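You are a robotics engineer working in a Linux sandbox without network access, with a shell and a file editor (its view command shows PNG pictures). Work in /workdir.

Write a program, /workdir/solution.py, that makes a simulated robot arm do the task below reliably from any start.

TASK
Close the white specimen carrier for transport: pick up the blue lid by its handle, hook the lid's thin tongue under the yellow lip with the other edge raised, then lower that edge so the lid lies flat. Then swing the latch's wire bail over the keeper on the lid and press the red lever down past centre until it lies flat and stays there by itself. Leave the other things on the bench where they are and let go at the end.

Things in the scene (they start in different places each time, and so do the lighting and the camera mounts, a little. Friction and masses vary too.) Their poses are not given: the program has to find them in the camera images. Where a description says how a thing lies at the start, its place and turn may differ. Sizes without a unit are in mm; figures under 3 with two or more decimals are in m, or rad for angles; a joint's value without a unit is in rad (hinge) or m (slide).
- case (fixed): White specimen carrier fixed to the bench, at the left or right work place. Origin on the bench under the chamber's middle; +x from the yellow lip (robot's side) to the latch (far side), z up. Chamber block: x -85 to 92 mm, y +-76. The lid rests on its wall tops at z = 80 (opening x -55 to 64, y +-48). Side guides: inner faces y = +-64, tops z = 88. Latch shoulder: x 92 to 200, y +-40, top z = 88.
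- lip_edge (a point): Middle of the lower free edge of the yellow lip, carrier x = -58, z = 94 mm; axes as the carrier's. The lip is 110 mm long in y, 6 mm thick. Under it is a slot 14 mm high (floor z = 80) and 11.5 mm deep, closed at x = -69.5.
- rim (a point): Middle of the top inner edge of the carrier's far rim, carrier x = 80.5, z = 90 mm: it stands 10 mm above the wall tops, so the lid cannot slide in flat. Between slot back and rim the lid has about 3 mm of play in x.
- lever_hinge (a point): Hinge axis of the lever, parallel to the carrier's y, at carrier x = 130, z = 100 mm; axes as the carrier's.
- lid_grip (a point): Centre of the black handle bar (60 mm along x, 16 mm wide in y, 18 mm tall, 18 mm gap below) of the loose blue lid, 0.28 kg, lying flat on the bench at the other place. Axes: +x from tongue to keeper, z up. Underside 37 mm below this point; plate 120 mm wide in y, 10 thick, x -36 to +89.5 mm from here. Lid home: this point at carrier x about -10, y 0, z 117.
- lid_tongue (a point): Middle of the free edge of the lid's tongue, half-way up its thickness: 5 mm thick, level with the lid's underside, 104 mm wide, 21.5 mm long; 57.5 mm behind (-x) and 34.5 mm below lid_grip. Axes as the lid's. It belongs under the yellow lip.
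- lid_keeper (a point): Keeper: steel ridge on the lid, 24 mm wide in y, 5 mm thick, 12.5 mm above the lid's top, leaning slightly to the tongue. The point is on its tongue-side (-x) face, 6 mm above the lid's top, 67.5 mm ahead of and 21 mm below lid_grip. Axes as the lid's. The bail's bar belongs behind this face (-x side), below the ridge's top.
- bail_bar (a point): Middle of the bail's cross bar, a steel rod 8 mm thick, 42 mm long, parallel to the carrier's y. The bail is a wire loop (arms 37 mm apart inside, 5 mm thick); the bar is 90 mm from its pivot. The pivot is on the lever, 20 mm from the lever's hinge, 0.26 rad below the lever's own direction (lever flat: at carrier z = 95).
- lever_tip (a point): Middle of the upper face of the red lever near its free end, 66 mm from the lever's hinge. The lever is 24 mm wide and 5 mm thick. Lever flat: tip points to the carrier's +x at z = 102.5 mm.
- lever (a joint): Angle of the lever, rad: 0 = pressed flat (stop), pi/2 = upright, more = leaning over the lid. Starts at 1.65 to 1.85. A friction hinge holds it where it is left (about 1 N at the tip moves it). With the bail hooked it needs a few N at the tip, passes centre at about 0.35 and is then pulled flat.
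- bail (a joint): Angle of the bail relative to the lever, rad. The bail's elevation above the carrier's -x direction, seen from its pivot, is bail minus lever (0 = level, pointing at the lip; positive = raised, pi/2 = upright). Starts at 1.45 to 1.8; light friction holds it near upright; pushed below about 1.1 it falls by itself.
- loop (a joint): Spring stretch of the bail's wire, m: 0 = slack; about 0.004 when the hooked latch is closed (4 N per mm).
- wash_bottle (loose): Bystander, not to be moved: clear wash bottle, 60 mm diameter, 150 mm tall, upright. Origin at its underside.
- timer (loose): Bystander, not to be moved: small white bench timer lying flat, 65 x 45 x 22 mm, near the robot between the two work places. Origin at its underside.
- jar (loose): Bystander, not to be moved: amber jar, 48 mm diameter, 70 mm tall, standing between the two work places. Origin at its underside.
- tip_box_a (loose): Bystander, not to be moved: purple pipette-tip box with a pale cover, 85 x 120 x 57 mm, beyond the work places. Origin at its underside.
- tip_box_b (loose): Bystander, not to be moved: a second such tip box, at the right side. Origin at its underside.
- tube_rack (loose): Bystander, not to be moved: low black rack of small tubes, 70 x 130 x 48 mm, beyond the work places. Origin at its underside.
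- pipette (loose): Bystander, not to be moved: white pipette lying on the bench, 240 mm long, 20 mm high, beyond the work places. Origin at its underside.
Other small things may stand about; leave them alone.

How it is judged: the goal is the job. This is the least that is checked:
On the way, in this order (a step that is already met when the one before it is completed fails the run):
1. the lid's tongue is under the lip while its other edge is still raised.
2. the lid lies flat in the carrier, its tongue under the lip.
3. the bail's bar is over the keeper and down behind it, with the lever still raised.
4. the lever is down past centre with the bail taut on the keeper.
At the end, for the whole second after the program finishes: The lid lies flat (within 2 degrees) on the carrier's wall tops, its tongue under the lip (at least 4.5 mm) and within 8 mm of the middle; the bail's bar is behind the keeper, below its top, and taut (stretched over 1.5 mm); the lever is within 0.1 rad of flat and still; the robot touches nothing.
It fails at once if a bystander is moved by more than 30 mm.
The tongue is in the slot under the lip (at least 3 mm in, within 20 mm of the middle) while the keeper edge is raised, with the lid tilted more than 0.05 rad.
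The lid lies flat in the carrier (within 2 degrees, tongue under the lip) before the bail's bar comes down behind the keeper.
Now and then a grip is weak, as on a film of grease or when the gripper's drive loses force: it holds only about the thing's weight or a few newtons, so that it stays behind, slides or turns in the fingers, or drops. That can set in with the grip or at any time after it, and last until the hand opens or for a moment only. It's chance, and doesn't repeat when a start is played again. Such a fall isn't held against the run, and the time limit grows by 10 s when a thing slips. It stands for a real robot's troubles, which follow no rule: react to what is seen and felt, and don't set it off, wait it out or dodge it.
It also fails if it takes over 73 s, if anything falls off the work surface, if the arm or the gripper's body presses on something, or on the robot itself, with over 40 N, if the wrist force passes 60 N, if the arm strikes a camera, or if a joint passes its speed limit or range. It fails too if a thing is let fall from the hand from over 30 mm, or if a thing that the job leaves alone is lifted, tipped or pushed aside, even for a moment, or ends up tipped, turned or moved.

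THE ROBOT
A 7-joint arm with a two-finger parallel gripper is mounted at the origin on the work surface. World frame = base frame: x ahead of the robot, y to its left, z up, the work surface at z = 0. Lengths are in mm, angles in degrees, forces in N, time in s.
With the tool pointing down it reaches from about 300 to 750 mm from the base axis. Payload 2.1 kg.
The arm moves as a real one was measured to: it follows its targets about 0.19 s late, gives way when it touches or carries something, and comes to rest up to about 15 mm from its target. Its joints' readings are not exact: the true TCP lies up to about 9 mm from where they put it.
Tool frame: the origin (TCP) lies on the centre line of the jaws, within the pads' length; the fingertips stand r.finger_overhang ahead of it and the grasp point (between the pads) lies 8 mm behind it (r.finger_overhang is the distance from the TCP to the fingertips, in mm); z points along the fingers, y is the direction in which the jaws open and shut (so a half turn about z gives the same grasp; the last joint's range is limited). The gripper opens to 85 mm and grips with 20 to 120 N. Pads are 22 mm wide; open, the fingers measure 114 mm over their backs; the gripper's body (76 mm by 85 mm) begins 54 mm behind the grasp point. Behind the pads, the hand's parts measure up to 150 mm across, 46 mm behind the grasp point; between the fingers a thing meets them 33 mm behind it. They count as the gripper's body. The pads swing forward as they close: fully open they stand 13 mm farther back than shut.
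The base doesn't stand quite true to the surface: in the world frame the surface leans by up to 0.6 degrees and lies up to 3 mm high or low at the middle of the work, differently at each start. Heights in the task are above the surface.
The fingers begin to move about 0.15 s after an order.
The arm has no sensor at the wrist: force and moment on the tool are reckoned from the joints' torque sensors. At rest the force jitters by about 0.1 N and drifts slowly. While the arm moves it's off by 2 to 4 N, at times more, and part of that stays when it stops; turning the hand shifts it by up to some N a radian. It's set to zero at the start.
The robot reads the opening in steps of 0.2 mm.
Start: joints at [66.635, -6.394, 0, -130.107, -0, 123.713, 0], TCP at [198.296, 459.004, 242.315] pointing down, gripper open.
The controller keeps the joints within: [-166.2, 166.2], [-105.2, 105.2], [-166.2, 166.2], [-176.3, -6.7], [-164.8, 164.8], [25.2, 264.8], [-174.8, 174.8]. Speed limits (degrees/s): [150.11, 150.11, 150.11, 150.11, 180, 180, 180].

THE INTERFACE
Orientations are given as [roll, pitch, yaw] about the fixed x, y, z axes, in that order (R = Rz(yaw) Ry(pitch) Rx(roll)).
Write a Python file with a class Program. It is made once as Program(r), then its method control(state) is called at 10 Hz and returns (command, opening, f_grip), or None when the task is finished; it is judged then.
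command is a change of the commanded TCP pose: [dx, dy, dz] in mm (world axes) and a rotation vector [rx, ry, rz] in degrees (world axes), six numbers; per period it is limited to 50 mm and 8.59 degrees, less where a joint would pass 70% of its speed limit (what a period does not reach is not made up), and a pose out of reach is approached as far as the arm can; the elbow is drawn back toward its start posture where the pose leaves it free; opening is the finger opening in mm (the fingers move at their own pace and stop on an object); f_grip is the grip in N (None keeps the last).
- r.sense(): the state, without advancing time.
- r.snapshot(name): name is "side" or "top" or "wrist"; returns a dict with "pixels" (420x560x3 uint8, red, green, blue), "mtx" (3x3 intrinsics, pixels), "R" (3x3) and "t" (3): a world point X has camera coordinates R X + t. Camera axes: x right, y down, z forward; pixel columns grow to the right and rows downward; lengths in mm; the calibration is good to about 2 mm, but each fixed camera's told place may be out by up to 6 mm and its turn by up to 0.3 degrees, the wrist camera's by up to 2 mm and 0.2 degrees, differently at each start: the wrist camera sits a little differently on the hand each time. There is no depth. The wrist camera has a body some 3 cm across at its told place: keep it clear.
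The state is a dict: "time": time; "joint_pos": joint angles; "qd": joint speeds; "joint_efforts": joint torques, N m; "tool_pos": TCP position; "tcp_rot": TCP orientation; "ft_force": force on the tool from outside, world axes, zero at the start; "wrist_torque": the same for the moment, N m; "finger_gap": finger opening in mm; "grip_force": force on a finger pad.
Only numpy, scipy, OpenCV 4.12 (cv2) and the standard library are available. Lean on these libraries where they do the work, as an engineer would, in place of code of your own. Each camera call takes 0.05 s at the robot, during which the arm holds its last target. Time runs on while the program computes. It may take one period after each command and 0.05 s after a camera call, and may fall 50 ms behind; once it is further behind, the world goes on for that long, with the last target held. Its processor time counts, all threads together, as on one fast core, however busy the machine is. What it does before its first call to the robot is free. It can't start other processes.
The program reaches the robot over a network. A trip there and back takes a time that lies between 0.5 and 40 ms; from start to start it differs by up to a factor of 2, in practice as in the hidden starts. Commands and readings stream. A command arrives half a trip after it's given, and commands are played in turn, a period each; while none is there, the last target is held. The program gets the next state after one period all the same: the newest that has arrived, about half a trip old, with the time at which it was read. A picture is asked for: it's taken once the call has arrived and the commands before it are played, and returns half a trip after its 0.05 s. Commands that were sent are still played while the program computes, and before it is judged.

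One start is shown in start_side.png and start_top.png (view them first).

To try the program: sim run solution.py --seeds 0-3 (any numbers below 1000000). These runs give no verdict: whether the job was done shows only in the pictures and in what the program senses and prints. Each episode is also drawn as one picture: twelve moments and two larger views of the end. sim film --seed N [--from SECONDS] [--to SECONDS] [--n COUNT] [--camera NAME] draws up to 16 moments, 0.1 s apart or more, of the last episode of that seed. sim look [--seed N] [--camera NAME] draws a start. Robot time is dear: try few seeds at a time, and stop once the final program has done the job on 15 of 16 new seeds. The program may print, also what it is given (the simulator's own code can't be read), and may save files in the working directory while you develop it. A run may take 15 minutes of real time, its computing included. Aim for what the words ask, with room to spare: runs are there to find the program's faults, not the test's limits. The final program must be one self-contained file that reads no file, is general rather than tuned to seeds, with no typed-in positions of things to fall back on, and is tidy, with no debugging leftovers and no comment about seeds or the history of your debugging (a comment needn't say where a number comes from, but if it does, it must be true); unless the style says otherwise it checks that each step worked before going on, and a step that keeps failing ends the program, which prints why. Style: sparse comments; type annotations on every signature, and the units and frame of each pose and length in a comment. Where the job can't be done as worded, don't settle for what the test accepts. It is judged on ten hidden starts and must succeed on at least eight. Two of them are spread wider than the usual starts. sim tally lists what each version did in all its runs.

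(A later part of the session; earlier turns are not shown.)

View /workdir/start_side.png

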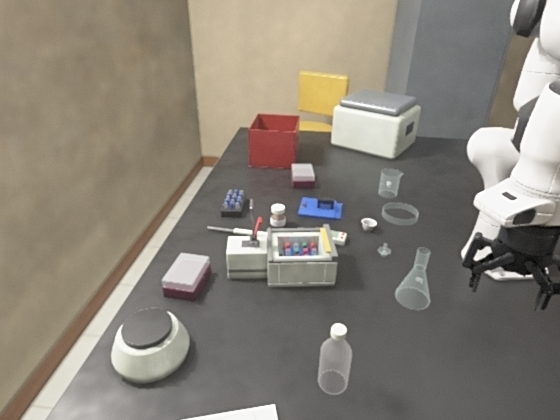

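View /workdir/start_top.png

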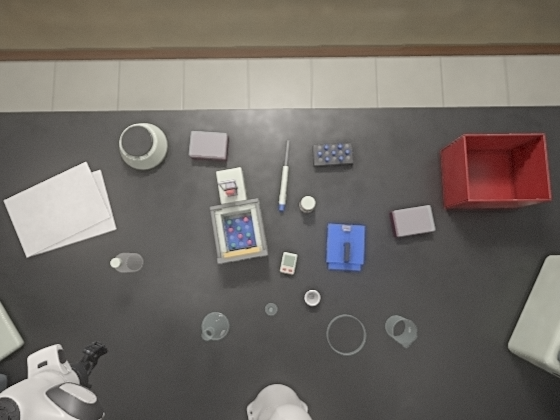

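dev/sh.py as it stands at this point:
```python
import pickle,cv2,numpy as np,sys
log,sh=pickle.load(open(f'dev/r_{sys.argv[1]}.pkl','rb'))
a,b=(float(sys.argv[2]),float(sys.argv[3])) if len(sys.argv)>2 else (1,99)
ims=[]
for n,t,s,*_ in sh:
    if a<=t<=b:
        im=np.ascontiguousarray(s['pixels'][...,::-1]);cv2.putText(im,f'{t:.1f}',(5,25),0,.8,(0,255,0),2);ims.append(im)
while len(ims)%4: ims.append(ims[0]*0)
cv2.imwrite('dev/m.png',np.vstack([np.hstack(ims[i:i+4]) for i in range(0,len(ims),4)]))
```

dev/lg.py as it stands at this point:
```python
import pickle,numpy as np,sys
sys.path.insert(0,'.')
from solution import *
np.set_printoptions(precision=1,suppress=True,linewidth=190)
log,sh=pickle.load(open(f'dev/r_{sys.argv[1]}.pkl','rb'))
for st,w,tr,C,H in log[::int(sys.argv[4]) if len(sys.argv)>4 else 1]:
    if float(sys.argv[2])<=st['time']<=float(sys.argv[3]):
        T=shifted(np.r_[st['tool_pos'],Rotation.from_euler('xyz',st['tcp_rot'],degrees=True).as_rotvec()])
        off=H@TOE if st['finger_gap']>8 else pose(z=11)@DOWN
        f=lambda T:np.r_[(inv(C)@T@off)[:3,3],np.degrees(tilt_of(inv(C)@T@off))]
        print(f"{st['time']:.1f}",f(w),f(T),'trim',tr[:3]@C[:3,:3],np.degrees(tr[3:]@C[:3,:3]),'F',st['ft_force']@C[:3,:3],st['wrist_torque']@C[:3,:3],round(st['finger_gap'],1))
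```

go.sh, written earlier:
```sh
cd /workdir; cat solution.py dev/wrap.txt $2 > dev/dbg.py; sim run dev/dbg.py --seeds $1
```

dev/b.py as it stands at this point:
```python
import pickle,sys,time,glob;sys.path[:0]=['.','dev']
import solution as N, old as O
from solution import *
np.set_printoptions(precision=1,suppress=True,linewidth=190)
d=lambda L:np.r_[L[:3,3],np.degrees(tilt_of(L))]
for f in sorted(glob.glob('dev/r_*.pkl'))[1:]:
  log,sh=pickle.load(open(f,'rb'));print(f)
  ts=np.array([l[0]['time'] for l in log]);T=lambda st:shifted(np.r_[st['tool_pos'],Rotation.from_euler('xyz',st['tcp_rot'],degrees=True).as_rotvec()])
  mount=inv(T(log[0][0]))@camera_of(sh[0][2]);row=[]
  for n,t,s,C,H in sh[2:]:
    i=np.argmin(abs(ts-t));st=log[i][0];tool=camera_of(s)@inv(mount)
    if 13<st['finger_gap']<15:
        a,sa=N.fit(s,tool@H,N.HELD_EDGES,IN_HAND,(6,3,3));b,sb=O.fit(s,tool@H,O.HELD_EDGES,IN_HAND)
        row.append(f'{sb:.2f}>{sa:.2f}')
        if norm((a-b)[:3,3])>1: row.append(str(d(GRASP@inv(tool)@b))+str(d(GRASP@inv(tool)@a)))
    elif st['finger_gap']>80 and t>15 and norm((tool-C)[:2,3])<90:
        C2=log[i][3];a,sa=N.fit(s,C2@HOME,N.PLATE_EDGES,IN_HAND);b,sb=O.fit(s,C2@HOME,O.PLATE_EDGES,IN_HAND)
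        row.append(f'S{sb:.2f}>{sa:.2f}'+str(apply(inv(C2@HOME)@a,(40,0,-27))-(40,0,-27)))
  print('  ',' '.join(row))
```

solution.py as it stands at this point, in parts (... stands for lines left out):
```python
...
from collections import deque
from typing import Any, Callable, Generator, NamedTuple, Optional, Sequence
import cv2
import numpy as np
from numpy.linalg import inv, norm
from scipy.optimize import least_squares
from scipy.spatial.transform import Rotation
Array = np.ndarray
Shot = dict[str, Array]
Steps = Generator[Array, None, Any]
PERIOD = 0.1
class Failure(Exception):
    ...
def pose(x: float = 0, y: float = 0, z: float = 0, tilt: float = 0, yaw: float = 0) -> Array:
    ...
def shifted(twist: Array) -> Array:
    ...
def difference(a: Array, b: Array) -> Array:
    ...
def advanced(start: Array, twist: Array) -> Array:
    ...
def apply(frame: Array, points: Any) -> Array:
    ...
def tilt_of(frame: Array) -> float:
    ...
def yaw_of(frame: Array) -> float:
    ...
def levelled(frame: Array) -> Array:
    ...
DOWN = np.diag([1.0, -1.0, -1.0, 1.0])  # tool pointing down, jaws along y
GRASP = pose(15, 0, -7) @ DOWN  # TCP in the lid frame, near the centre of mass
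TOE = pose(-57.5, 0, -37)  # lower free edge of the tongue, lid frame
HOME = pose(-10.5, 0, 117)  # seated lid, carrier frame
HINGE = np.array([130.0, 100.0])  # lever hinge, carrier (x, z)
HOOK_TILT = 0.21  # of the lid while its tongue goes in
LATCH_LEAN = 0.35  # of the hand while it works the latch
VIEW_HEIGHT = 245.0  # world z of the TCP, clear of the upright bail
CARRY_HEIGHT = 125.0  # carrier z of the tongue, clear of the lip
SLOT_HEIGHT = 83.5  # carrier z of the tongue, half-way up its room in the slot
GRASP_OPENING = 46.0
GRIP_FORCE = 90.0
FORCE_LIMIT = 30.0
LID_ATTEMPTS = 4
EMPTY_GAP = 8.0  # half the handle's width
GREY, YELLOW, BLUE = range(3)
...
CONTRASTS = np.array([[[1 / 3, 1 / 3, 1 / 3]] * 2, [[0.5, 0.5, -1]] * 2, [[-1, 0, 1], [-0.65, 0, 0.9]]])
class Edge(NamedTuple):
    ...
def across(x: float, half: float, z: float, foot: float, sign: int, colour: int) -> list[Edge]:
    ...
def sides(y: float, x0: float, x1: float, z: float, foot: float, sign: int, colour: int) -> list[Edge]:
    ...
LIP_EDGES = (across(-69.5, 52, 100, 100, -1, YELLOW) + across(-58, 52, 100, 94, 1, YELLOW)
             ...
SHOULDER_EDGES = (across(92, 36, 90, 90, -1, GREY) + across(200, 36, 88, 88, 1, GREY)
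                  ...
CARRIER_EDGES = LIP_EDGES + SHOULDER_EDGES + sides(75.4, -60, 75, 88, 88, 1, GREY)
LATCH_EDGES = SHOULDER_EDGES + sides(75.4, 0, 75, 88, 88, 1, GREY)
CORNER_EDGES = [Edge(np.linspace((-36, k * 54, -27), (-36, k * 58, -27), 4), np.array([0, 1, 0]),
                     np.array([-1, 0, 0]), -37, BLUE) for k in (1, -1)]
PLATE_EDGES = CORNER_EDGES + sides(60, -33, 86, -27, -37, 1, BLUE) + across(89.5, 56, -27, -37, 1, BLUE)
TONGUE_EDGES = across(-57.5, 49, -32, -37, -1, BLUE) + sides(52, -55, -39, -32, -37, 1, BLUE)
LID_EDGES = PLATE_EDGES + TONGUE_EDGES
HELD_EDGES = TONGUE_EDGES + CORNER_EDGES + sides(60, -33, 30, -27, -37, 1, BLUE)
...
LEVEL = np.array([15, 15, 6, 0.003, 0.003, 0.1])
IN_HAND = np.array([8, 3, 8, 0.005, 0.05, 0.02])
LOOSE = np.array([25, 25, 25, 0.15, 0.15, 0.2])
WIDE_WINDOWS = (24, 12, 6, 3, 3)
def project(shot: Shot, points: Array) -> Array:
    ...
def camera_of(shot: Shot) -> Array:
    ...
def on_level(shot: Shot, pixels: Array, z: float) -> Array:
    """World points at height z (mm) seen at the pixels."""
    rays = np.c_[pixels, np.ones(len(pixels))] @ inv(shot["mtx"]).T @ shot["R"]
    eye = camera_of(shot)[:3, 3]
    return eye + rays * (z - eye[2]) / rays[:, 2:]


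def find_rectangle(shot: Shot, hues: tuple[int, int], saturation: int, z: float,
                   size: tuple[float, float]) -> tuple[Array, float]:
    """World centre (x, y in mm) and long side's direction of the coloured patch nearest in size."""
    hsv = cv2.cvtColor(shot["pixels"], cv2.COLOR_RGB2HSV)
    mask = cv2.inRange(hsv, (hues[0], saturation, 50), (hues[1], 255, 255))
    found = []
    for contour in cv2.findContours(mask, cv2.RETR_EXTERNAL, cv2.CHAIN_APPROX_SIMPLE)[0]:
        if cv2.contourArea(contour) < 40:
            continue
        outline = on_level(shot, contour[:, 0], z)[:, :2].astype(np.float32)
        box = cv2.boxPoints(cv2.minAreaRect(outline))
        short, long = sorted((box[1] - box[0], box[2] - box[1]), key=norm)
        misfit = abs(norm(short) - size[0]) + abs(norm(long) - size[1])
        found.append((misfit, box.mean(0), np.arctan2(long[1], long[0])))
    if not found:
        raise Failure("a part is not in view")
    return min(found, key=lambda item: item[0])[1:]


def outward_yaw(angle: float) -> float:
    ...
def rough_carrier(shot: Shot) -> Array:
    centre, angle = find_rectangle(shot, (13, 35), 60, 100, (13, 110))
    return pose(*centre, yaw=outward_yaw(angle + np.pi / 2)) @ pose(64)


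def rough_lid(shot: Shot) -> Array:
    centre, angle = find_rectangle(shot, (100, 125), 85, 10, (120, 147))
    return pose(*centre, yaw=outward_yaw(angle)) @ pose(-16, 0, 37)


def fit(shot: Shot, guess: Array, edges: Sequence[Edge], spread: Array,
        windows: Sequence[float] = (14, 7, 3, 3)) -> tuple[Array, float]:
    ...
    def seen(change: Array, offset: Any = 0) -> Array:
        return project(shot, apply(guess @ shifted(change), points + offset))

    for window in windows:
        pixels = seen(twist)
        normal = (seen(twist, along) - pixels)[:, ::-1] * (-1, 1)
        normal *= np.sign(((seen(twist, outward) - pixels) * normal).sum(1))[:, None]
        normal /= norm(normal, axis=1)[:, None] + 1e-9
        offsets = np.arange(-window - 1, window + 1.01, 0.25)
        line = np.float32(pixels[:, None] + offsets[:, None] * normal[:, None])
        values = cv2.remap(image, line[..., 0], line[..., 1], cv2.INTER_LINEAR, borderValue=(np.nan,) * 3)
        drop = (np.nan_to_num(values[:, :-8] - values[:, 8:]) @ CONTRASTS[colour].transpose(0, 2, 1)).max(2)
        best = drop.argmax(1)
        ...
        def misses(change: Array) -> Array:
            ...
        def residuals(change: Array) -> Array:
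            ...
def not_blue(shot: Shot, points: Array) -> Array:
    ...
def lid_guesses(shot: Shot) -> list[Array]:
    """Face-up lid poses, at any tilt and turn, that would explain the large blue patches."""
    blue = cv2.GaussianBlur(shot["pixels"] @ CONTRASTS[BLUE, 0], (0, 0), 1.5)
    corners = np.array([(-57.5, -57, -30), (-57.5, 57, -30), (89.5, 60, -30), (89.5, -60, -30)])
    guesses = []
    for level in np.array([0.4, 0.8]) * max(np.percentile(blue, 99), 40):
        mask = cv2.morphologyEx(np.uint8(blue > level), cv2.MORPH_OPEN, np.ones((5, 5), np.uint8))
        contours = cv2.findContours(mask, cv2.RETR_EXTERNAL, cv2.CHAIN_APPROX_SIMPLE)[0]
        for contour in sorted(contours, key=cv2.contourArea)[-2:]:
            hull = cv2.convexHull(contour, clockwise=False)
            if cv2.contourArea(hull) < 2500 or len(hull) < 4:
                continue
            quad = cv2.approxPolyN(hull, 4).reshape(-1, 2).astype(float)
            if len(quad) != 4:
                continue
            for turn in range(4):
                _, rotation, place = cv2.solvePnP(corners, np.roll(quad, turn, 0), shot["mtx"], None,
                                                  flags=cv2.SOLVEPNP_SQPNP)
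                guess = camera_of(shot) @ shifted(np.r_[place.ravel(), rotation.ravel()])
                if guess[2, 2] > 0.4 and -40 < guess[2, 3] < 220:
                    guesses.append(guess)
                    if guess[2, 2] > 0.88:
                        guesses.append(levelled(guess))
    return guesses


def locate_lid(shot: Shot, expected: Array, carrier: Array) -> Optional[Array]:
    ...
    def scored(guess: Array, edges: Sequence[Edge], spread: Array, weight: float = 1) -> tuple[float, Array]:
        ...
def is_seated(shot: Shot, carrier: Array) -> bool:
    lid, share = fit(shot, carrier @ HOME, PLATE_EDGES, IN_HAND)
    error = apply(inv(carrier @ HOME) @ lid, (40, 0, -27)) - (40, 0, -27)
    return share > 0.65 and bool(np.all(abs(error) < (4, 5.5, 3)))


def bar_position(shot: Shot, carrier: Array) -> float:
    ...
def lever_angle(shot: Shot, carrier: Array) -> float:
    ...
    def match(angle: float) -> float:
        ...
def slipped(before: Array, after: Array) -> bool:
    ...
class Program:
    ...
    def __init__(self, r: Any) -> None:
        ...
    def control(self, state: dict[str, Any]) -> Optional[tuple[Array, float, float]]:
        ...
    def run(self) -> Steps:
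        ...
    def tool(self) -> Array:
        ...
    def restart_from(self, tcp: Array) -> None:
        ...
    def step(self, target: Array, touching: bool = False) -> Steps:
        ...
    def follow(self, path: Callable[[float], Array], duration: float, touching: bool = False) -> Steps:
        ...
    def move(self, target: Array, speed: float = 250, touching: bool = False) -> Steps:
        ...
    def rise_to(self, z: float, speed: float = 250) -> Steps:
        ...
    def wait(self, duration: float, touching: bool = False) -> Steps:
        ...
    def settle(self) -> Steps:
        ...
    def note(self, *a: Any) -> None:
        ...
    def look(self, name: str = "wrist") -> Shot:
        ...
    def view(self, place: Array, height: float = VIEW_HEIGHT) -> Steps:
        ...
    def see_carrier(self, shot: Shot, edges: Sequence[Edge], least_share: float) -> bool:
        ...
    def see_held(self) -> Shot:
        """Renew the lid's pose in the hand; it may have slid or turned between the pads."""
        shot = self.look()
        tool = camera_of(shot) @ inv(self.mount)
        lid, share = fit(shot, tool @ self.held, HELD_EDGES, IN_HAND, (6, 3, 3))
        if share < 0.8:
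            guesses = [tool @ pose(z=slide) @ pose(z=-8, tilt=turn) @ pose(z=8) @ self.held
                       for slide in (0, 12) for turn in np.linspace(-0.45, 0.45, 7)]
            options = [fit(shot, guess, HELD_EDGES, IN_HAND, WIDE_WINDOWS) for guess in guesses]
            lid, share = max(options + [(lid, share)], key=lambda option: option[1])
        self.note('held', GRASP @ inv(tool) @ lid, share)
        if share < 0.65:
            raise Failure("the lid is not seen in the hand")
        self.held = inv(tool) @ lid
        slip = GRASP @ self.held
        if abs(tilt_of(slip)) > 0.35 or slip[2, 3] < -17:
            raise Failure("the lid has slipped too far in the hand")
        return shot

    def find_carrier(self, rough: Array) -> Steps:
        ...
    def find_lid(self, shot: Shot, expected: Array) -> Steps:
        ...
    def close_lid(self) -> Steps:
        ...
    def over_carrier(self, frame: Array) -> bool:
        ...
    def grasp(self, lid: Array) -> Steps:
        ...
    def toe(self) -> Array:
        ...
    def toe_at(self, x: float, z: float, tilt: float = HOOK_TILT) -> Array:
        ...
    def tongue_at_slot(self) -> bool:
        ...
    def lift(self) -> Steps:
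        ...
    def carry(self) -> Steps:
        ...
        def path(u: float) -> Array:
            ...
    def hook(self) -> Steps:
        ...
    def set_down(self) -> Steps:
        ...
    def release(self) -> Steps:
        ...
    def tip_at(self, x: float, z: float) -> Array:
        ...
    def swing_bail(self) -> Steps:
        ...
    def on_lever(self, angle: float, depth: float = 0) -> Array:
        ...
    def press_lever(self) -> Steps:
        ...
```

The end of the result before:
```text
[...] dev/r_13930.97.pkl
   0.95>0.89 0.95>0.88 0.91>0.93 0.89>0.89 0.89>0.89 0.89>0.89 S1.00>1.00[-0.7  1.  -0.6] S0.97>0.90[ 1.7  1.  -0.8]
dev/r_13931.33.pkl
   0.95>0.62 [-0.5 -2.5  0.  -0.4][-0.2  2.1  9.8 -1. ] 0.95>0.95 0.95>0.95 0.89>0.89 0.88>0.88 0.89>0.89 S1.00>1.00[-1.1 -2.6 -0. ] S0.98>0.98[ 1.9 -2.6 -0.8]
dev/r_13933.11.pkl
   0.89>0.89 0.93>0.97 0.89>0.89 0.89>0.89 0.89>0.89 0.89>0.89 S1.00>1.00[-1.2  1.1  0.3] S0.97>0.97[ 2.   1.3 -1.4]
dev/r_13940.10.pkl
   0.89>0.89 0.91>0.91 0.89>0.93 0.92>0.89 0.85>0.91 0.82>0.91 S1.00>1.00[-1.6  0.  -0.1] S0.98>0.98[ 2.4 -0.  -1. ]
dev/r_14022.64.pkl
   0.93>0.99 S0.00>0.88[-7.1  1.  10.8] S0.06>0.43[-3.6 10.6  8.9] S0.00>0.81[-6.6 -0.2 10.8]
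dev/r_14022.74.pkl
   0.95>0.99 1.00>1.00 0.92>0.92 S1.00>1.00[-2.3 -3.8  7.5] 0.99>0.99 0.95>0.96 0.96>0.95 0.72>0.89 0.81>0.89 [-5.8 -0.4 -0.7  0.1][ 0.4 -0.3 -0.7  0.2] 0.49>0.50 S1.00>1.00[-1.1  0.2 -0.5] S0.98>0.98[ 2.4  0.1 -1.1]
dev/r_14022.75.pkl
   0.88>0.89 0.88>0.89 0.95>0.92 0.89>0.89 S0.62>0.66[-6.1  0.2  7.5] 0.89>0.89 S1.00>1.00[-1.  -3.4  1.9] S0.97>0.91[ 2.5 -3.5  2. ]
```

```bash
cd /workdir; python3 - <<'E'
s=open('solution.py').read()
def rep(a,b):
    global s
    assert a in s,a
    s=s.replace(a,b)
rep('''        best = drop.argmax(1)''','''        drop[(colour == BLUE)[:, None] & (values[:, :-8] @ CONTRASTS[BLUE, 0] < 25)] = 0
        best = drop.argmax(1)''')
rep('IN_HAND, (6, 3, 3))','IN_HAND, (10, 5, 3))')
rep('''    return share > 0.65 and bool(np.all(abs(error) < (4, 5.5, 3)))''','''    surface = np.linspace([(-25, -45, -27), (-25, 45, -27)], [(80, -45, -27), (80, 45, -27)], 15)
    covered = not_blue(shot, apply(lid, surface)).mean() < 0.5
    return bool(covered and share > 0.7 and np.all(abs(error) < (5, 6, 3.8)))''')
open('solution.py','w').write(s)
E
sed -i 's/IN_HAND,(6,3,3)/IN_HAND,(10,5,3)/; s/row.append(f.S{sb:.2f}>{sa:.2f}./row.append(f"S{sa:.2f} {is_seated(s,C2)}"/' dev/b.py; python3 dev/b.py | cut -c1-230
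cat > dev/c.py <<'E'
import pickle,sys,time,glob;sys.path[:0]=['.','dev']
from solution import *
import old
np.set_printoptions(precision=1,suppress=True,linewidth=190)
log,sh=pickle.load(open('dev/r_14022.75.pkl','rb'))
for n,t,s,C,H in sh[2:]:
    if t<3.9 or 26<t<27 or t>43:
        C2,share=fit(s,C,LATCH_EDGES if 45<t<52 else CARRIER_EDGES,LEVEL,(12,6,3,3))
        print(t,C2[:3,3],Rotation.from_matrix(C2[:3,:3]).as_euler('xyz',degrees=True),share)
C=log[-1][3];a,sa=old.fit(s,C@HOME,PLATE_EDGES,IN_HAND);print(C[:3,3],sa,apply(inv(C@HOME)@a,(40,0,-27))-(40,0,-27),is_seated(s,C))
E
python3 dev/c.py
```

```text
dev/r_13646.54.pkl
   0.89>0.89 0.89>0.89 0.89>0.89 0.91>0.91 0.89>0.89 0.89>0.89 S1.00 True[-1.3 -1.1  0.1] S0.97 True[ 2.1 -1.2 -0.7]
dev/r_13646.72.pkl
   0.96>0.99 0.99>0.99 0.99>0.99 0.95>0.93 0.95>0.95 0.89>0.89 S1.00 True[-1.2  3.   1.5] S0.98 True[2.4 2.9 0.2]
dev/r_13646.86.pkl
   0.91>0.92 0.93>0.93 0.95>0.91 0.89>0.91 0.82>0.88 0.85>0.86 S1.00 True[-1.3  0.1 -0.2] S0.97 True[ 2.2  0.2 -0.8]
dev/r_13647.07.pkl
   0.92>0.95 0.95>0.95 0.89>0.95 0.95>0.93 0.85>0.92 0.80>0.89 S1.00 True[-1.2  0.3  0.2] S0.97 True[ 2.5  0.2 -0.5]
dev/r_13755.91.pkl
   0.89>0.89 0.89>0.89 0.95>0.89 0.93>0.89 0.89>0.89 0.86>0.89 0.88>0.89 S1.00 True[-1.   1.2 -0.5] S0.98 True[ 2.2  1.1 -0.6]
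dev/r_13756.16.pkl
   0.89>0.92 0.96>0.97 0.97>0.97 S0.00 False[0. 0. 0.] 0.89>0.97 0.91>0.99 0.89>0.89 0.89>0.89 0.89>0.92 0.89>0.92 S1.00 True[-0.9  0.3 -1. ] S0.96 True[ 2.3  0.3 -1.2]
dev/r_13756.39.pkl
   0.95>0.99 0.95>0.99 0.97>0.99 0.99>0.99 S0.62 False[ 0.6 -3.8  5.8] S1.00 True[-1.1 -2.4 -0.1] S0.98 True[ 2.4 -2.4 -0.5]
dev/r_13756.63.pkl
   0.95>0.89 0.88>0.89 0.92>0.89 0.89>0.88 0.89>0.89 0.88>0.89 S1.00 True[-0.9  0.6 -0.3] S0.97 True[2.5 0.5 0. ]
dev/r_13880.23.pkl
   0.89>0.89 0.89>0.97 0.99>0.99 0.93>0.95 0.82>0.88 0.85>0.88 S1.00 True[-1.4 -0.4 -0.5] S0.98 True[ 2.4 -0.5 -0.8]
dev/r_13880.25.pkl
   0.89>0.91 0.88>0.92 0.95>0.99 0.89>0.89 0.89>0.89 0.89>0.89 S1.00 True[-1.1  2.4  1.3] S0.98 True[2.  2.3 0.4]
dev/r_13880.29.pkl
   0.95>0.89 0.95>0.93 0.95>0.95 0.88>0.89 0.89>0.89 0.89>0.89 S1.00 True[-1.1  0.1 -0.1] S0.97 True[ 2.6  0.2 -0.7]
dev/r_13880.73.pkl
   0.93>0.99 0.96>1.00 0.97>1.00 0.89>0.89 0.89>0.89 0.89>0.89 S1.00 True[-0.9 -2.4 -0.5] S0.98 True[ 2.2 -2.4 -0.9]
dev/r_13930.97.pkl
   0.95>0.81 [-0.9 -0.5 -0.4 -0.3][-0.3 -0.4 -1.2 -1.3] 0.95>0.81 0.91>0.88 0.89>0.89 0.89>0.89 0.89>0.89 S1.00 True[-0.7  1.  -0.6] S0.89 True[ 1.8  1.  -0.8]
dev/r_13931.33.pkl
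   0.95>0.91 0.95>0.95 0.95>0.95 0.89>0.89 0.88>0.88 0.89>0.89 S1.00 True[-1.1 -2.6 -0. ] S0.98 True[ 1.8 -2.6 -0.8]
dev/r_13933.11.pkl
   0.89>0.89 0.93>0.97 0.89>0.89 0.89>0.89 0.89>0.89 0.89>0.89 S1.00 True[-1.2  1.1  0.3] S0.97 True[ 1.9  1.3 -1.3]
dev/r_13940.10.pkl
   0.89>0.89 0.91>0.91 0.89>0.93 0.92>0.88 0.85>0.93 0.82>0.89 S1.00 True[-1.6  0.  -0.1] S0.97 True[ 2.4 -0.  -1.1]
dev/r_14022.64.pkl
   0.93>0.99 S0.00 False[-0. -0.  0.] S0.00 False[-0. -0.  0.] S0.00 False[-0. -0.  0.]
dev/r_14022.74.pkl
   0.95>0.99 1.00>1.00 0.92>0.92 S1.00 False[-2.3 -3.8  7.5] 0.99>0.99 0.95>0.97 0.96>0.95 0.72>0.89 0.81>0.89 [-5.8 -0.4 -0.7  0.1][ 0.4 -0.3 -0.7  0.3] 0.49>0.49 S1.00 True[-1.1  0.2 -0.5] S0.98 True[ 2.4  0.1 -1.1]
dev/r_14022.75.pkl
   0.88>0.89 0.88>0.89 0.95>0.92 0.89>0.89 S0.62 False[-6.1  0.2  7.3] 0.89>0.89 S1.00 True[-1.  -3.5  1.9] S0.90 True[ 2.6 -3.5  2. ]
3.4417 [0. 0. 0.] [0. 0. 0.] 0.0
26.4 [ 452.1 -263.5   -6.5] [  0.3  -0.4 -10.3] 0.8146718146718147
44.05 [ 451.9 -263.5   -6.4] [  0.4  -0.4 -10.3] 0.8571428571428571
48.125 [ 453.5 -261.4   -5.2] [  0.4  -0.2 -10.3] 0.7203389830508474
49.6 [ 453.8 -260.8   -4.8] [  0.4   0.  -10.2] 0.6016949152542372
55.275 [ 450.4 -263.3   -6.6] [  0.5  -0.1 -10.3] 0.6718146718146718
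[ 450.4 -263.3   -6.5] 0.9680851063829787 [ 2.7 -3.5  3.5] True
```

```bash
cd /workdir; rm -rf dev/lock_*; echo "[('carry',0.7,0.3,30),('carry',1.0,0.3,30),('carry',1.5,0.3,30)]" > dev/cases.txt; bash dev/go.sh 21-23 dev/inj.txt | grep -vE " (carrier|held) \[|inject" | cut -c1-150; rm -rf dev/lock_*; echo "[('hook',0.0,2.5)]" > dev/cases.txt; bash dev/go.sh 24 dev/inj2.txt | grep -v " carrier \[" | sed 's/w[0-9.]* //g' | cut -c1-150; sim tally | tail -3
```

```text
seed 21: ran (23.78 s, 1.17 s of it while the program computed)
  peaks (forces smoothed over 0.04 s; joint_speed as a share of its limit): {'wrist_N': 5.31, 'joint_speed': 0.28}
  printed:
    CASE ('carry', 1.5, 0.3, 30)
    ID 14270.57
    4.8 lid [ 487.7 -277.8   41. ] [ -0.1   0.1 -17.7] 0 F [ 1.1 -0.4 -0.5] gap 85.1 0
    6.3 closer [ 487.5 -274.4   39.9] [ -0.1  -0.  -17.5] 0.81 F [-0.6 -1.3 -0.4] gap 46.0 0
    Trying again: the lid is not between the fingers.
    Stopped: the lid cannot be found lying handle up.
seed 22: ran (49.06 s, 1.15 s of it while the program computed)
  peaks (forces smoothed over 0.04 s; joint_speed as a share of its limit): {'wrist_N': 8.26, 'joint_speed': 0.34}
  printed:
    CASE ('carry', 1.0, 0.3, 30)
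    ID 14270.48
    5.1 lid [520.6 105.9  33.9] [ 0.   0.  15.6] 0 F [-0.4  1.7  0.3] gap 85.1 0
    6.6 closer [518.2 109.4  33.5] [-0.  -0.1 16. ] 0.76 F [-0.4 -0.   1.1] gap 46.0 0
    Trying again: the lid is not between the fingers.
    18.2 lid [ 520.5 -128.4  129.2] [-3.8  4.8  1.3] 0 F [-0.7  0.7  0.4] gap 85.1 0
    19.6 closer [ 520.6 -126.5  129.3] [-3.7  4.8  1.5] 0.75 F [-0.3  1.   0.3] gap 46.0 0
    25.8 toe [-54.9  -1.2 105.6] [  0.2 -12.5   0.3] 0 F [ 0.1  1.9 -1.9] gap 14.5 88
    27.3 toe [-46.   -1.3  84. ] [  0.3 -12.2  -0.3] 0 F [-1.2  0.8 -2.4] gap 14.5 88
    28.8 toe [-46.6  -0.7  83.5] [  0. -12.   0.] 0 F [-0.2  0.5 -2.1] gap 14.5 88
    30.8 toe [-67.6  -0.1  82.1] [ -0.6 -12.6   0.1] 0 F [ 4.4  2.5 -2.7] gap 14.5 88
    33.5 toe [-68.7  -0.1  80.1] [0.1 0.1 0. ] 0 F [ 3.3 -0.8  0.8] gap 14.5 88
    bar 45.0
    bar 58.5 lever 0.0
    The carrier is closed and latched.
seed 23: ran (48.12 s, 0.99 s of it while the program computed)
  peaks (forces smoothed over 0.04 s; joint_speed as a share of its limit): {'wrist_N': 6.66, 'joint_speed': 0.27}
  printed:
    CASE ('carry', 0.7, 0.3, 30)
    ID 14270.43
    4.8 lid [ 516.9 -104.1   40.5] [ -0.   -0.  -12.9] 0 F [-2.8 -3.4 -0.2] gap 85.1 0
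    6.3 closer [ 515.2 -100.4   40. ] [ -0.   -0.2 -12.7] 0.74 F [-2.3 -3.3  0.5] gap 46.0 0
    Trying again: the lid is not between the fingers.
    16.6 lid [472.4  76.8  58.6] [ -1.2  11.7 -18.7] 0 F [-2.1 -3.4 -0.2] gap 85.1 0
    18.4 closer [469.7  77.1  54.9] [ -1.2  11.5 -18.9] 0.68 F [-3.  -3.9 -1.5] gap 46.0 0
    25.7 toe [-45.9  -1.7 106.9] [ -0.1 -11.6  -0.5] 0 F [-2.5 -3.  -1.4] gap 14.5 88
    27.2 toe [-45.4   0.8  83.7] [ -0.  -12.2  -0.1] 0 F [-2.5 -2.2 -2.1] gap 14.5 88
    28.0 toe [-46.5  -0.1  82.1] [ -0.2 -12.3   0.1] 0 F [-2.2 -2.8 -2.1] gap 14.5 88
    30.0 toe [-67.9  -0.6  83.6] [  0.3 -12.4  -0.2] 0 F [ 2.6 -3.6 -2.4] gap 14.5 88
    32.7 toe [-67.4  -3.5  79.6] [-0.2 -0.1 -0.2] 0 F [ 0.5 -4.2 -0.5] gap 14.5 88
    bar 45.5
    bar 58.5 lever 0.0
    The carrier is closed and latched.
seed 21 drawn, picture: /workdir/pics/film_33_21.png
seed 22 drawn, picture: /workdir/pics/film_33_22.png
seed 23 drawn, picture: /workdir/pics/film_33_23.png
3 run
seed 24: ran (38.08 s)
  peaks (forces smoothed over 0.04 s; joint_speed as a share of its limit): {'wrist_N': 15.72, 'joint_speed': 0.35}
  printed:
    CASE ('hook', 0.0, 2.5)
    ID 14346.61
    5.6 lid [379.  276.2  37.3] [  0.   -0.1 -18.9] 0 F [ 0.2  1.  -0.4] gap 85.1 0
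    7.1 closer [375.6 278.5  36.7] [  0.1  -0.5 -18.5] 0.78 F [0.9 0.9 0.4] gap 46.0 0
    9.7 held [-1.9 -1.5 -0.7] [-0.   0.6  0.1] 0.88 F [0.4 1.3 0.4] gap 14.5 90
    10.5 held [-1.9 -1.6 -0.7] [-0.   0.6  0.1] 0.88 F [ 0.2  0.8 -3.1] gap 14.5 89
    11.8 held [-1.9 -1.5 -0.8] [-0.   0.6  0.1] 0.88 F [ 2.1  1.2 -4.4] gap 14.5 89
    14.5 held [-1.6 -1.5 -0.9] [0.  1.  0.1] 0.89 F [-0.5  1.8 -2.9] gap 14.5 89
    15.7 held [-1.6 -1.5 -1. ] [0.1 1.1 0.1] 0.91 F [-0.1  1.4 -3. ] gap 14.5 89
    15.7 toe [-49.7  -4.6 107.6] [ -0.  -11.7   0.1] 0 F [-0.1  1.4 -3. ] gap 14.5 89
    17.2 held [-1.8 -1.5 -0.7] [0.1 0.7 0.1] 0.89 F [ 0.8  2.1 -2.2] gap 15.7 10
    17.2 toe [-47.1  -1.9  83.6] [  0.1 -12.3  -0.2] 0 F [ 0.8  2.1 -2.2] gap 15.7 10
    18.0 toe [-47.2   0.1  82.8] [  0.1 -12.2   0. ] 0 F [ 0.2  1.5 -2.8] gap 15.9 1
    20.0 toe [-71.4  -1.1  84.5] [ -0.1 -12.4  -0. ] 0 F [1.5 0.7 0.2] gap 15.9 0
    22.7 toe [-78.3  -0.2  77.4] [ 0.2  0.2 -0. ] 0 F [0.4 1.6 1.2] gap 16.1 1
    weak end 23.0583
    bar 44.5
    bar 57.0 lever 0.05
    The carrier is closed and latched.
seed 24 drawn, picture: /workdir/pics/film_34_24.png
1 run
version 8, dev/dbg.py: 3 runs, on seeds 21-23; peak wrist force 8 N, highest fall 73 mm, largest shift of a thing to be left alone 19 mm
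version 9, dev/dbg.py: 1 runs, on seeds 24; peak wrist force 16 N, highest fall 0 mm, largest shift of a thing to be left alone 0 mm
The program as it stands hasn't run.
```

```bash
cd /workdir; python3 dev/sh.py 14270.57 10 30; cp dev/m.png dev/m18.png;  python3 dev/sh.py 14270.43 12 22; cp dev/m.png dev/m19.png; python3 dev/lg.py 14270.57 11 16 2 | cut -c1-150
```

View /workdir/dev/m18.png

View /workdir/dev/m19.png

```text
11.1 [  -6.4 -408.   139.9   -1. ] [  -4.3 -409.7  143.    -1.1] trim [-2.8 -1.5  9.4] [-0.3  0.7 -0.4] F [ 0.  -0.6 -2.8] [0.1 0.1 0.1] 14.5
11.4 [ -12.9 -388.9  138.1    0.5] [  -5.2 -409.7  142.7   -1.3] trim [-3.  -1.7  8.3] [-0.4  0.7 -0.4] F [ 0.8 -0.1 -2.8] [-0.   0.1 -0.1] 14.5
11.6 [ -23.9 -352.3  135.     3.1] [  -8.6 -401.9  139.    -1.7] trim [-3.  -2.   8.1] [-0.5  0.6 -0.4] F [ 0.7 -1.3 -1.9] [0.1 0.2 0. ] 14.5
11.8 [ -36.1 -301.4  131.6    6.1] [ -13.6 -378.5  133.5   -0.4] trim [-3.  -2.   8.1] [-0.5  0.6 -0.4] F [ 0.9 -3.  -3. ] [0.1 0.1 0.2] 14.5
12.0 [ -46.6 -240.8  128.7    8.7] [ -23.1 -334.5  131.1    2.1] trim [-3.  -2.   8.1] [-0.5  0.6 -0.4] F [ 1.8 -0.8 -2.7] [-0.   0.3 -0.2] 14.5
12.2 [ -54.  -176.4  126.6   10.5] [ -36.1 -274.4  129.9    4.7] trim [-3.  -2.   8.1] [-0.5  0.6 -0.4] F [ 0.9 -0.2 -3.7] [-0.   0.2 -0.1] 14.5
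12.4 [ -58.  -114.5  125.5   11.5] [ -50.1 -207.9  128.5    6.9] trim [-3.  -2.   8.1] [-0.5  0.6 -0.4] F [ 0.4 -0.5 -3.2] [0.1 0.3 0. ] 14.5
12.6 [-59.6 -61.6 125.1  11.9] [ -61.3 -144.2  127.7    8.4] trim [-3.  -2.   8.1] [-0.5  0.6 -0.4] F [ 0.1 -1.2 -3.2] [0.2 0.4 0.2] 14.5
12.8 [-60.  -22.9 125.   12. ] [-70.7 -89.8 127.5   9.3] trim [-3.  -2.   8.1] [-0.5  0.6 -0.4] F [ 0.9 -0.8 -3. ] [0.3 0.6 0.1] 14.5
13.0 [-60.   -2.6 125.   12. ] [-73.3 -46.6 131.2  10.7] trim [-3.  -2.   8.1] [-0.5  0.6 -0.4] F [1.7 0.2 0.4] [ 0.1  0.5 -0.2] 29.6
13.2 [-60.   0. 125.  12.] [-69.2 -16.1 134.3  11.7] trim [-1.2 -1.9  6.3] [-0.5  0.6 -0.4] F [ 1.3 -1.3 -0. ] [0.2 0.3 0.2] 27.5
13.4 [  7.5   0.8 159.3  13.3] [  0.1  -2.2 166.1  12.9] trim [ 0.4 -1.6  4.7] [-0.5  0.5 -0.5] F [1.3 0.5 0.7] [ 0.2  0.5 -0.1] 0.2
13.6 [  7.5   0.8 159.3  13.3] [  2.7  -2.1 162.9  12.7] trim [ 0.4 -1.6  4.7] [-0.5  0.3 -0.5] F [ 2.5 -0.8  1.1] [ 0.2  0.6 -0.1] 2.5
13.8 [-60.   0. 125.  12.] [-64.   -3.9 128.1  11.4] trim [ 0.4 -1.6  4.7] [-0.4  0.  -0.4] F [ 2.  -0.6  0.4] [ 0.1  0.5 -0.1] 32.1
14.0 [-62.8   0.  136.8  12. ] [-64.   -3.5 128.2  11.5] trim [ 1.8 -0.1  3.7] [-0.4 -0.2 -0.4] F [ 2.1 -1.1  0.5] [ 0.2  0.5 -0.1] 46.0
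14.2 [-67.3   0.1 155.8  12. ] [-63.2  -2.  129.3  11.7] trim [3.  0.9 2.7] [-0.3 -0.4 -0.3] F [ 2.2 -0.8  0.7] [ 0.2  0.6 -0.1] 46.0
14.4 [-68.    0.1 161.9  12. ] [-59.5   1.2 138.4  12.4] trim [2.1 0.6 3.6] [-0.3 -0.3 -0.4] F [ 1.4 -0.2 -0.4] [ 0.1  0.3 -0.1] 46.0
14.6 [-68.    0.  170.3  12. ] [-59.7   1.3 152.3  12.9] trim [-0.7 -0.   5.6] [-0.2  0.  -0.4] F [ 1.7 -0.   0.4] [ 0.1  0.4 -0.2] 46.0
14.8 [-64.5  -0.9 181.6   8.7] [-62.6   0.9 162.6  12.9] trim [-2.9 -0.4  6.4] [-0.1  0.4 -0.3] F [ 1.3 -0.6  0.3] [ 0.1  0.4 -0.1] 46.0
15.0 [-56.7  -2.9 204.7   2.1] [-67.1  -0.9 172.1  11.3] trim [-3.5 -0.4  6.7] [ 0.   0.5 -0.2] F [ 0.8 -0.  -1.4] [ 0.1  0.2 -0. ] 62.7
15.2 [-52.4  -3.9 216.4  -1.2] [-68.9  -7.6 194.6   6.5] trim [-3.5 -0.4  6.7] [ 0.   0.5 -0.2] F [-0.2 -0.6 -1.1] [-0.  0.  0.] 84.9
15.4 [-52.4  -3.9 216.4  -1.2] [-60.4 -10.9 217.9   1.8] trim [-2.3  1.3  4.8] [0.1 0.7 0. ] F [ 1.4 -1.3  0.3] [ 0.1 -0.   0.1] 85.1
15.6 [-52.4  -3.9 216.4  -1.2] [-53.5  -9.  219.9  -0. ] trim [-1.2  4.   2.2] [0.3 1.2 0.4] F [ 0.9 -1.4  0.8] [0.2 0.1 0.1] 85.1
```

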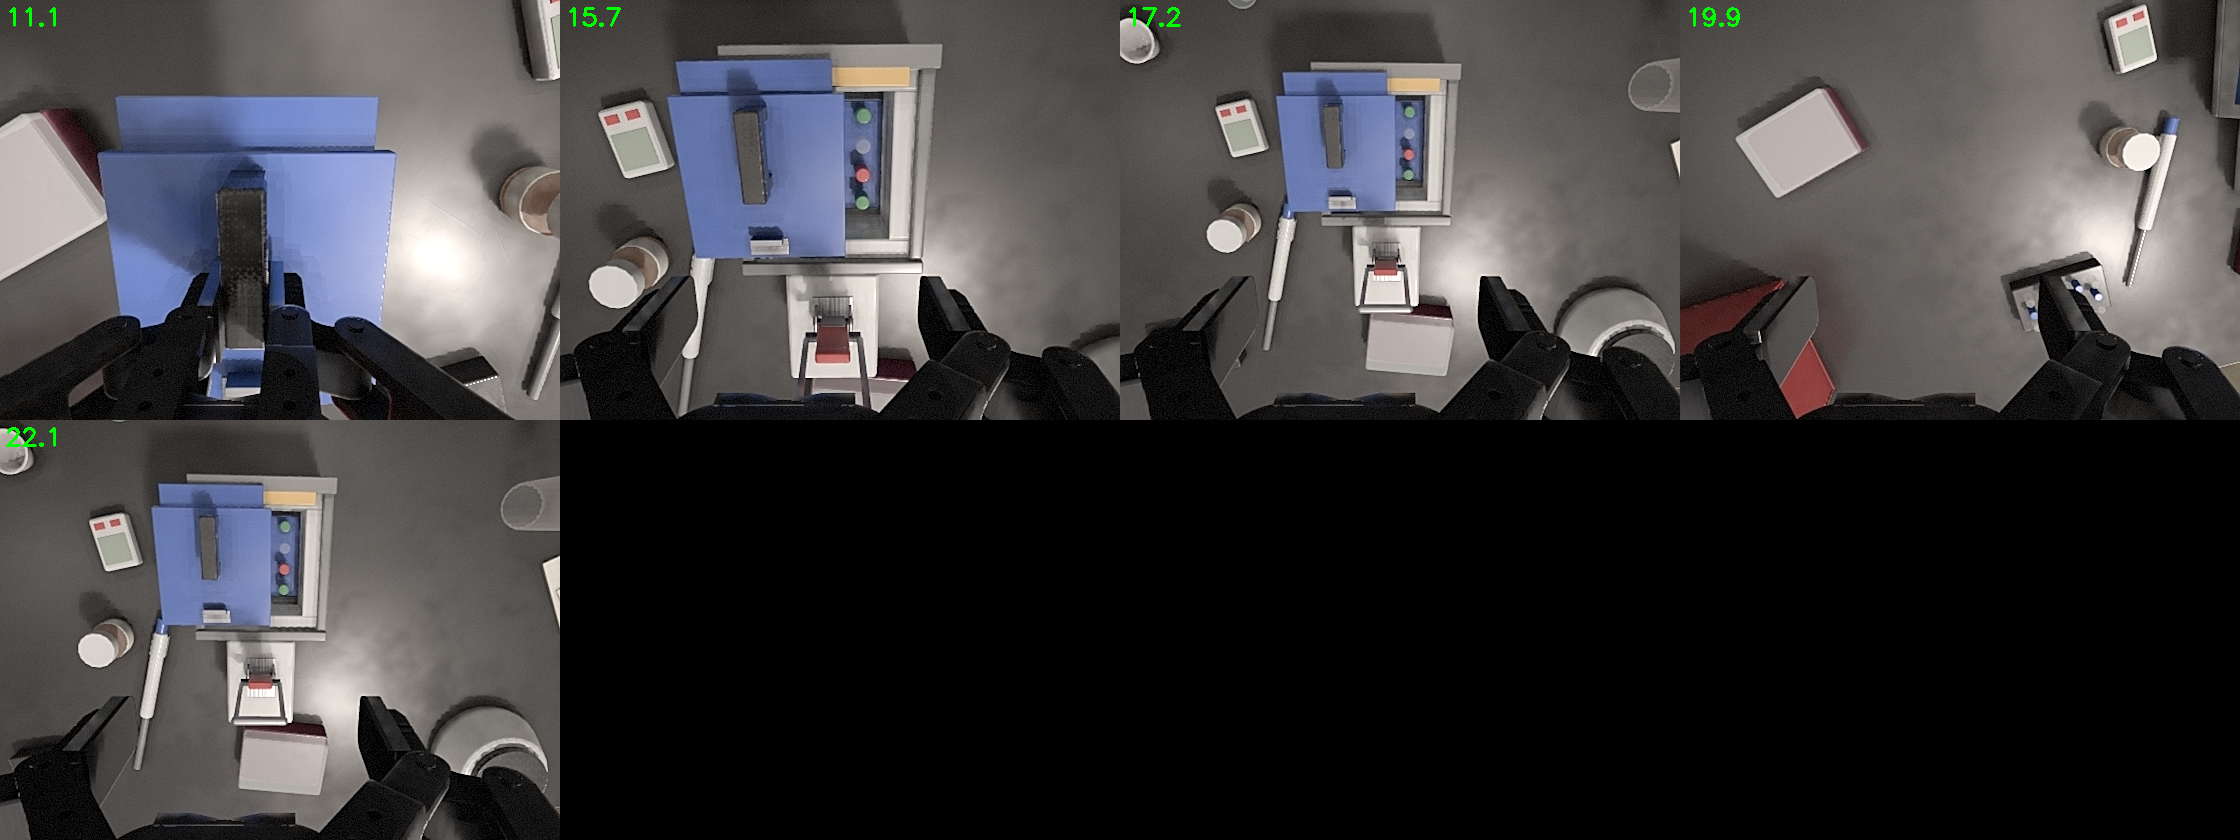

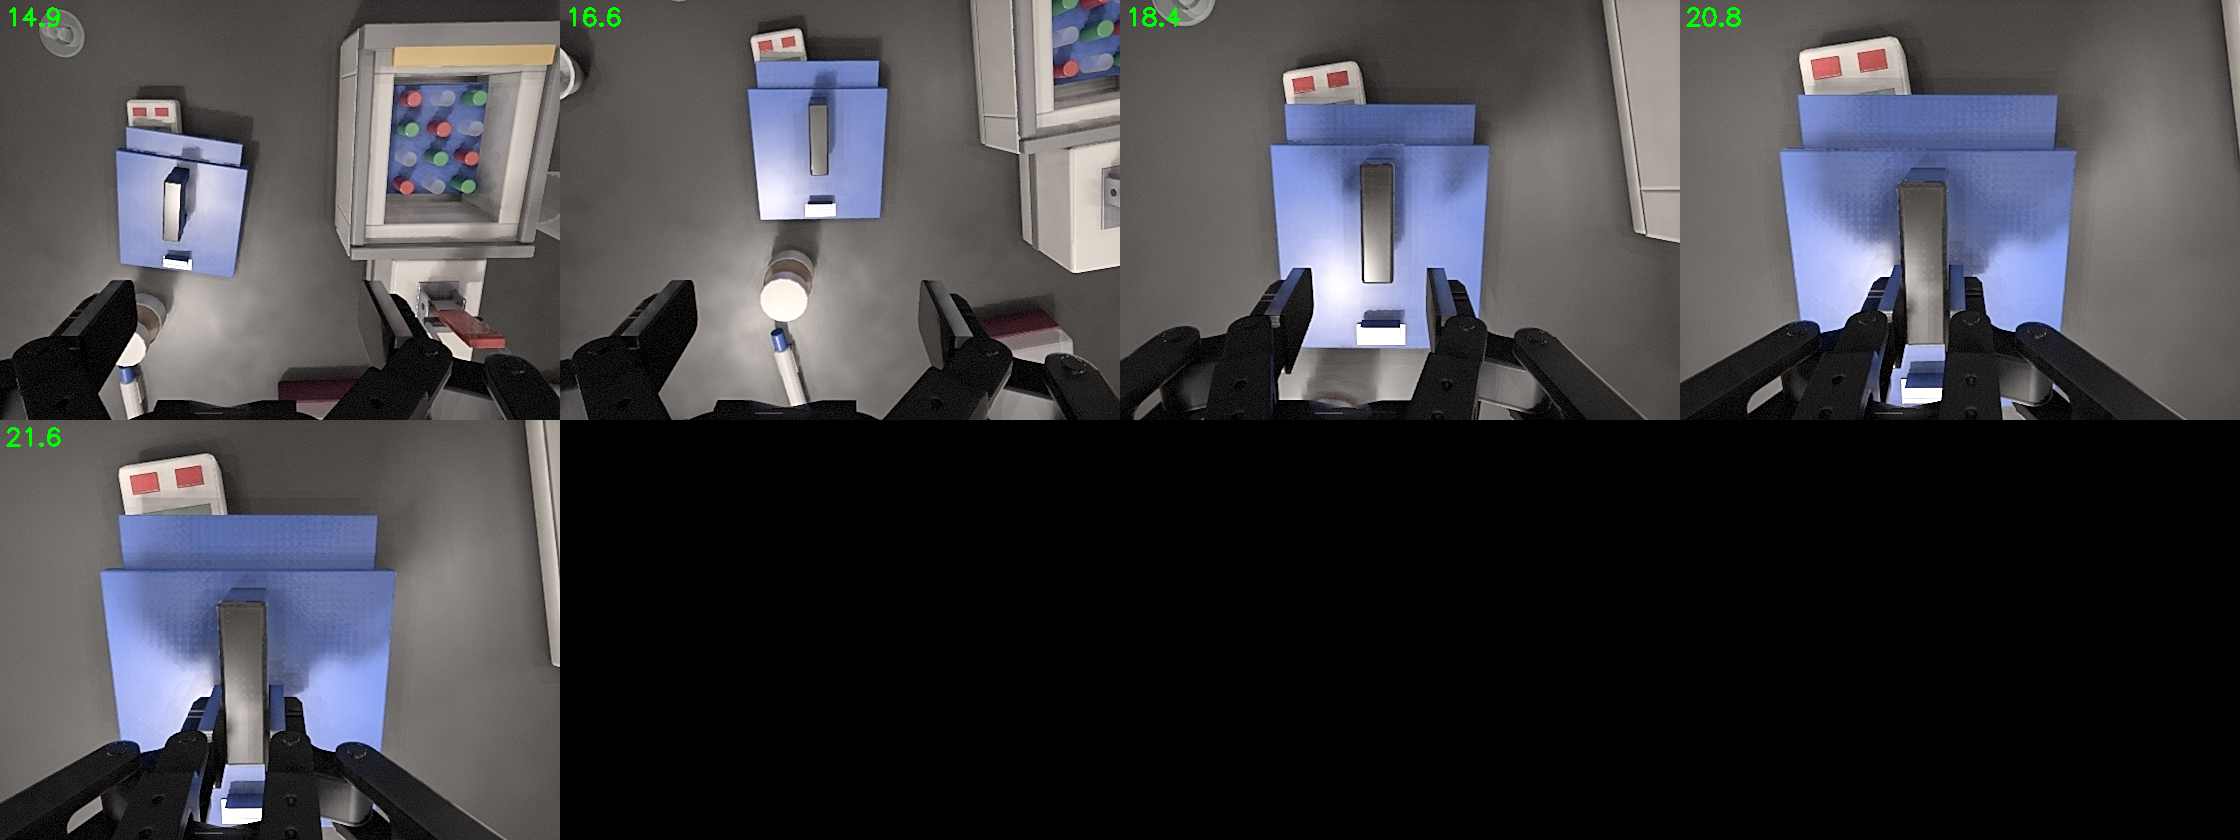

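```bash
cd /workdir; python3 - <<'E'
s=open('solution.py').read()
def rep(a,b):
    global s
    assert a in s,a
    s=s.replace(a,b)
rep('''    for level in np.array([0.4, 0.8]) * max(np.percentile(blue, 99), 40):
        mask = cv2.morphologyEx(np.uint8(blue > level), cv2.MORPH_OPEN, np.ones((5, 5), np.uint8))
''','''    peak = max(np.percentile(blue, 99), 40)
    for level, width in ((0.35, 5), (0.6, 17)):  # the wider opening cuts off the carrier's blue rack
        kernel = cv2.getStructuringElement(cv2.MORPH_ELLIPSE, (width, width))
        mask = cv2.morphologyEx(np.uint8(blue > level * peak), cv2.MORPH_OPEN, kernel)
''')
rep('''hues: tuple[int, int], saturation: int, z: float,
                   size''','''hues: tuple[int, int], z: float,
                   size''')
rep('''    mask = cv2.inRange(hsv, (hues[0], saturation, 50), (hues[1], 255, 255))
    found = []
    for contour in cv2.findContours(mask, cv2.RETR_EXTERNAL, cv2.CHAIN_APPROX_SIMPLE)[0]:
''','''    masks = [cv2.inRange(hsv, (hues[0], saturation, 50), (hues[1], 255, 255)) for saturation in (35, 60, 85)]
    found = []
    for contour in (contour for mask in masks for contour in outlines(mask)):
''')
rep('''        contours = cv2.findContours(mask, cv2.RETR_EXTERNAL, cv2.CHAIN_APPROX_SIMPLE)[0]
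        for contour in sorted(contours, key''','''        for contour in sorted(outlines(mask), key''')
rep('def find_rectangle','''def outlines(mask: Array) -> Sequence[Array]:
    return cv2.findContours(mask, cv2.RETR_EXTERNAL, cv2.CHAIN_APPROX_SIMPLE)[0]


def find_rectangle''')
rep('(13, 35), 60,','(13, 35),');rep('(100, 125), 85,','(100, 125),')
rep('surface)).mean() < 0.5','surface)).mean() < 0.7')
open('solution.py','w').write(s)
E
cat > dev/c.py <<'E'
import pickle,sys,time,glob;sys.path[:0]=['.','dev']
from solution import *
np.set_printoptions(precision=0,suppress=True,linewidth=190)
d=lambda L:np.r_[L[:3,3],Rotation.from_matrix(L[:3,:3]).as_euler('xyz',degrees=True)] if L is not None else None
for f in sorted(glob.glob('dev/r_*.pkl'))[1:]:
    log,sh=pickle.load(open(f,'rb'));C=log[-1][3];top=sh[1][2]
    l0=rough_lid(top);t0=time.time();L=locate_lid(sh[3][2],l0,C);t0=time.time()-t0
    print(f[6:-4],d(inv(C)@rough_carrier(top))[[0,1,5]],d(inv(C)@rough_carrier(sh[2][2]))[[0,1,5]],d(inv(L)@l0)[[0,1,5]],round(t0,2),d(C)[[0,1,5]],d(L)[[0,1,5]])
for f,ts in(('14270.57',(15.7,17.2,19.9,22.1)),('14270.43',(14.9,16.6)),('14022.64',(21.6,23,24.3)),('14022.74',(32,)),('13756.39',(17.8,)),('13756.16',(15.1,17.1)),('14270.48',(15,16.5,18.2))):
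    log,sh=pickle.load(open(f'dev/r_{f}.pkl','rb'))
    for t in ts:
        n,t,s,C,H=min(sh,key=lambda x:abs(x[1]-t));t0=time.time()
        print(f,round(t,1),d(locate_lid(s,C@pose(-20,10,160,.2),C)),round(time.time()-t0,2))
E
python3 dev/c.py
```

```text
13646.54 [-6.  9. -0.] [ 0. -1.  0.] [ 1. 15.  0.] 0.05 [553. 245.  -9.] [ 462. -249.  -21.]
13646.72 [-9.  9. -0.] [1. 1. 0.] [-6. 11. -1.] 0.04 [492.  93.  -9.] [ 480. -211.  -15.]
13646.86 [ 1.  9. -1.] [ 1. -1. -1.] [-8. -1.  0.] 0.05 [ 454. -231.    2.] [389. 254. -16.]
13647.07 [-0. 12.  1.] [ 2. -0. -0.] [-8.  1.  1.] 0.04 [ 518. -242.   -5.] [475. 212. -21.]
13755.91 [-6.  7. -2.] [-0. -0. -0.] [-10.   9.  -0.] 0.05 [ 525. -124.   -6.] [486. 284.  15.]
13756.16 [-139.  461.    2.] [ 2.  0. -0.] [ 2. 13.  0.] 0.04 [462. 237.   7.] [ 457. -264.   -6.]
13756.39 [-8.  9.  2.] [1. 1. 0.] [3. 9. 1.] 0.06 [535. 153.  -3.] [ 568. -298.   -8.]
13756.63 [10.  9.  1.] [ 3. -0. -0.] [ 4.  6. -0.] 0.05 [ 535. -126.    6.] [499. 105.  19.]
13880.23 [-3. 13.  2.] [3. 0. 0.] [ 1. 14. -1.] 0.06 [521.  62.  -8.] [ 439. -217.   16.]
13880.25 [-3. 16.  0.] [-0. -0.  0.] [-10.   9.  -0.] 0.05 [ 461. -208.   -7.] [502. 244. -18.]
13880.29 [ 4.  9. -0.] [ 2. -1. -0.] [-8.  5.  0.] 0.06 [ 528. -196.   -5.] [504. 274. -23.]
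13880.73 [-16.  -3.  -0.] [ 1.  1. -0.] [-11.   8.   0.] 0.05 [370. 305. -11.] [ 483. -203.  -17.]
13930.97 [-3. 17.  0.] [ 0.  0. -0.] [-9. 16.  0.] 0.05 [ 514. -152.    8.] [514. 115.  10.]
13931.33 [-13.  12.   1.] [-0.  0.  0.] [-3. 20. -1.] 0.04 [460. 320. -10.] [ 415. -346.   -7.]
13933.11 [-4. 13.  2.] [ 1.  0. -0.] [-11.   6.  -0.] 0.05 [ 506. -276.   -3.] [470. 238.  16.]
13940.10 [-10.   7.  -1.] [ 1. -1. -0.] [-5. 18. -1.] 0.04 [502. 228.  -3.] [ 468. -182.    5.]
14022.64 [ 4. 13. -1.] [ 1. -1. -0.] [-5. 12. -2.] 0.05 [ 374. -309.  -10.] [501. 130.   4.]
14022.74 [3. 6. 1.] [1. 2. 1.] [-6.  8.  0.] 0.05 [ 405. -346.    1.] [564. 123.  22.]
14022.75 [ 3. 23.  2.] [ 2. -1.  0.] [-6. 14.  0.] 0.05 [ 450. -263.  -10.] [508. 199.   2.]
14270.43 [-10.   3.   1.] [-0.  0. -0.] [-6.  7. -0.] 0.05 [456. 313.  -9.] [ 517. -104.  -13.]
14270.48 [-2. 11. -1.] [ 1.  1. -0.] [-6.  9. -0.] 0.05 [ 536. -199.    4.] [521. 106.  16.]
14270.57 [-3. 14. -0.] [ 0. -0.  0.] [ 1. 19. -0.] 0.05 [503. 147.  -9.] [ 488. -278.  -18.]
14346.61 [-1. 21.  1.] [ 1. -0. -0.] [-16.   5.   1.] 0.04 [ 415. -237.    0.] [379. 276. -19.]
14270.57 15.7 [480. 101. 134.  -1.   5.  -9.] 1.09
14270.57 17.2 [489. 106. 148.  -6.  14. -12.] 0.93
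14270.57 19.9 None 0.08
14270.57 22.1 None 0.77
14270.43 14.9 [474.  78.  56.  -2.  10. -19.] 0.81
14270.43 16.6 [471.  77.  55.  -2.  10. -19.] 0.68
14022.64 21.6 None 0.29
14022.64 23.0 None 0.28
14022.64 24.3 None 0.34
14022.74 32.0 [ 399. -348.  131.   -0.    8.    1.] 0.92
13756.39 17.8 [540. 150. 124.   0.  -5.  -2.] 0.85
13756.16 15.3 [469.  88.  36.  -1.  -0.  -6.] 1.05
13756.16 17.1 [467.  86.  36.   0.  -1.  -6.] 0.98
14270.48 15.0 [ 520. -128.  129.   -5.    5.    1.] 1.02
14270.48 16.7 [ 520. -132.  129.   -4.    5.    1.] 0.78
14270.48 18.2 [ 520. -128.  129.   -4.    5.    1.] 0.8
```

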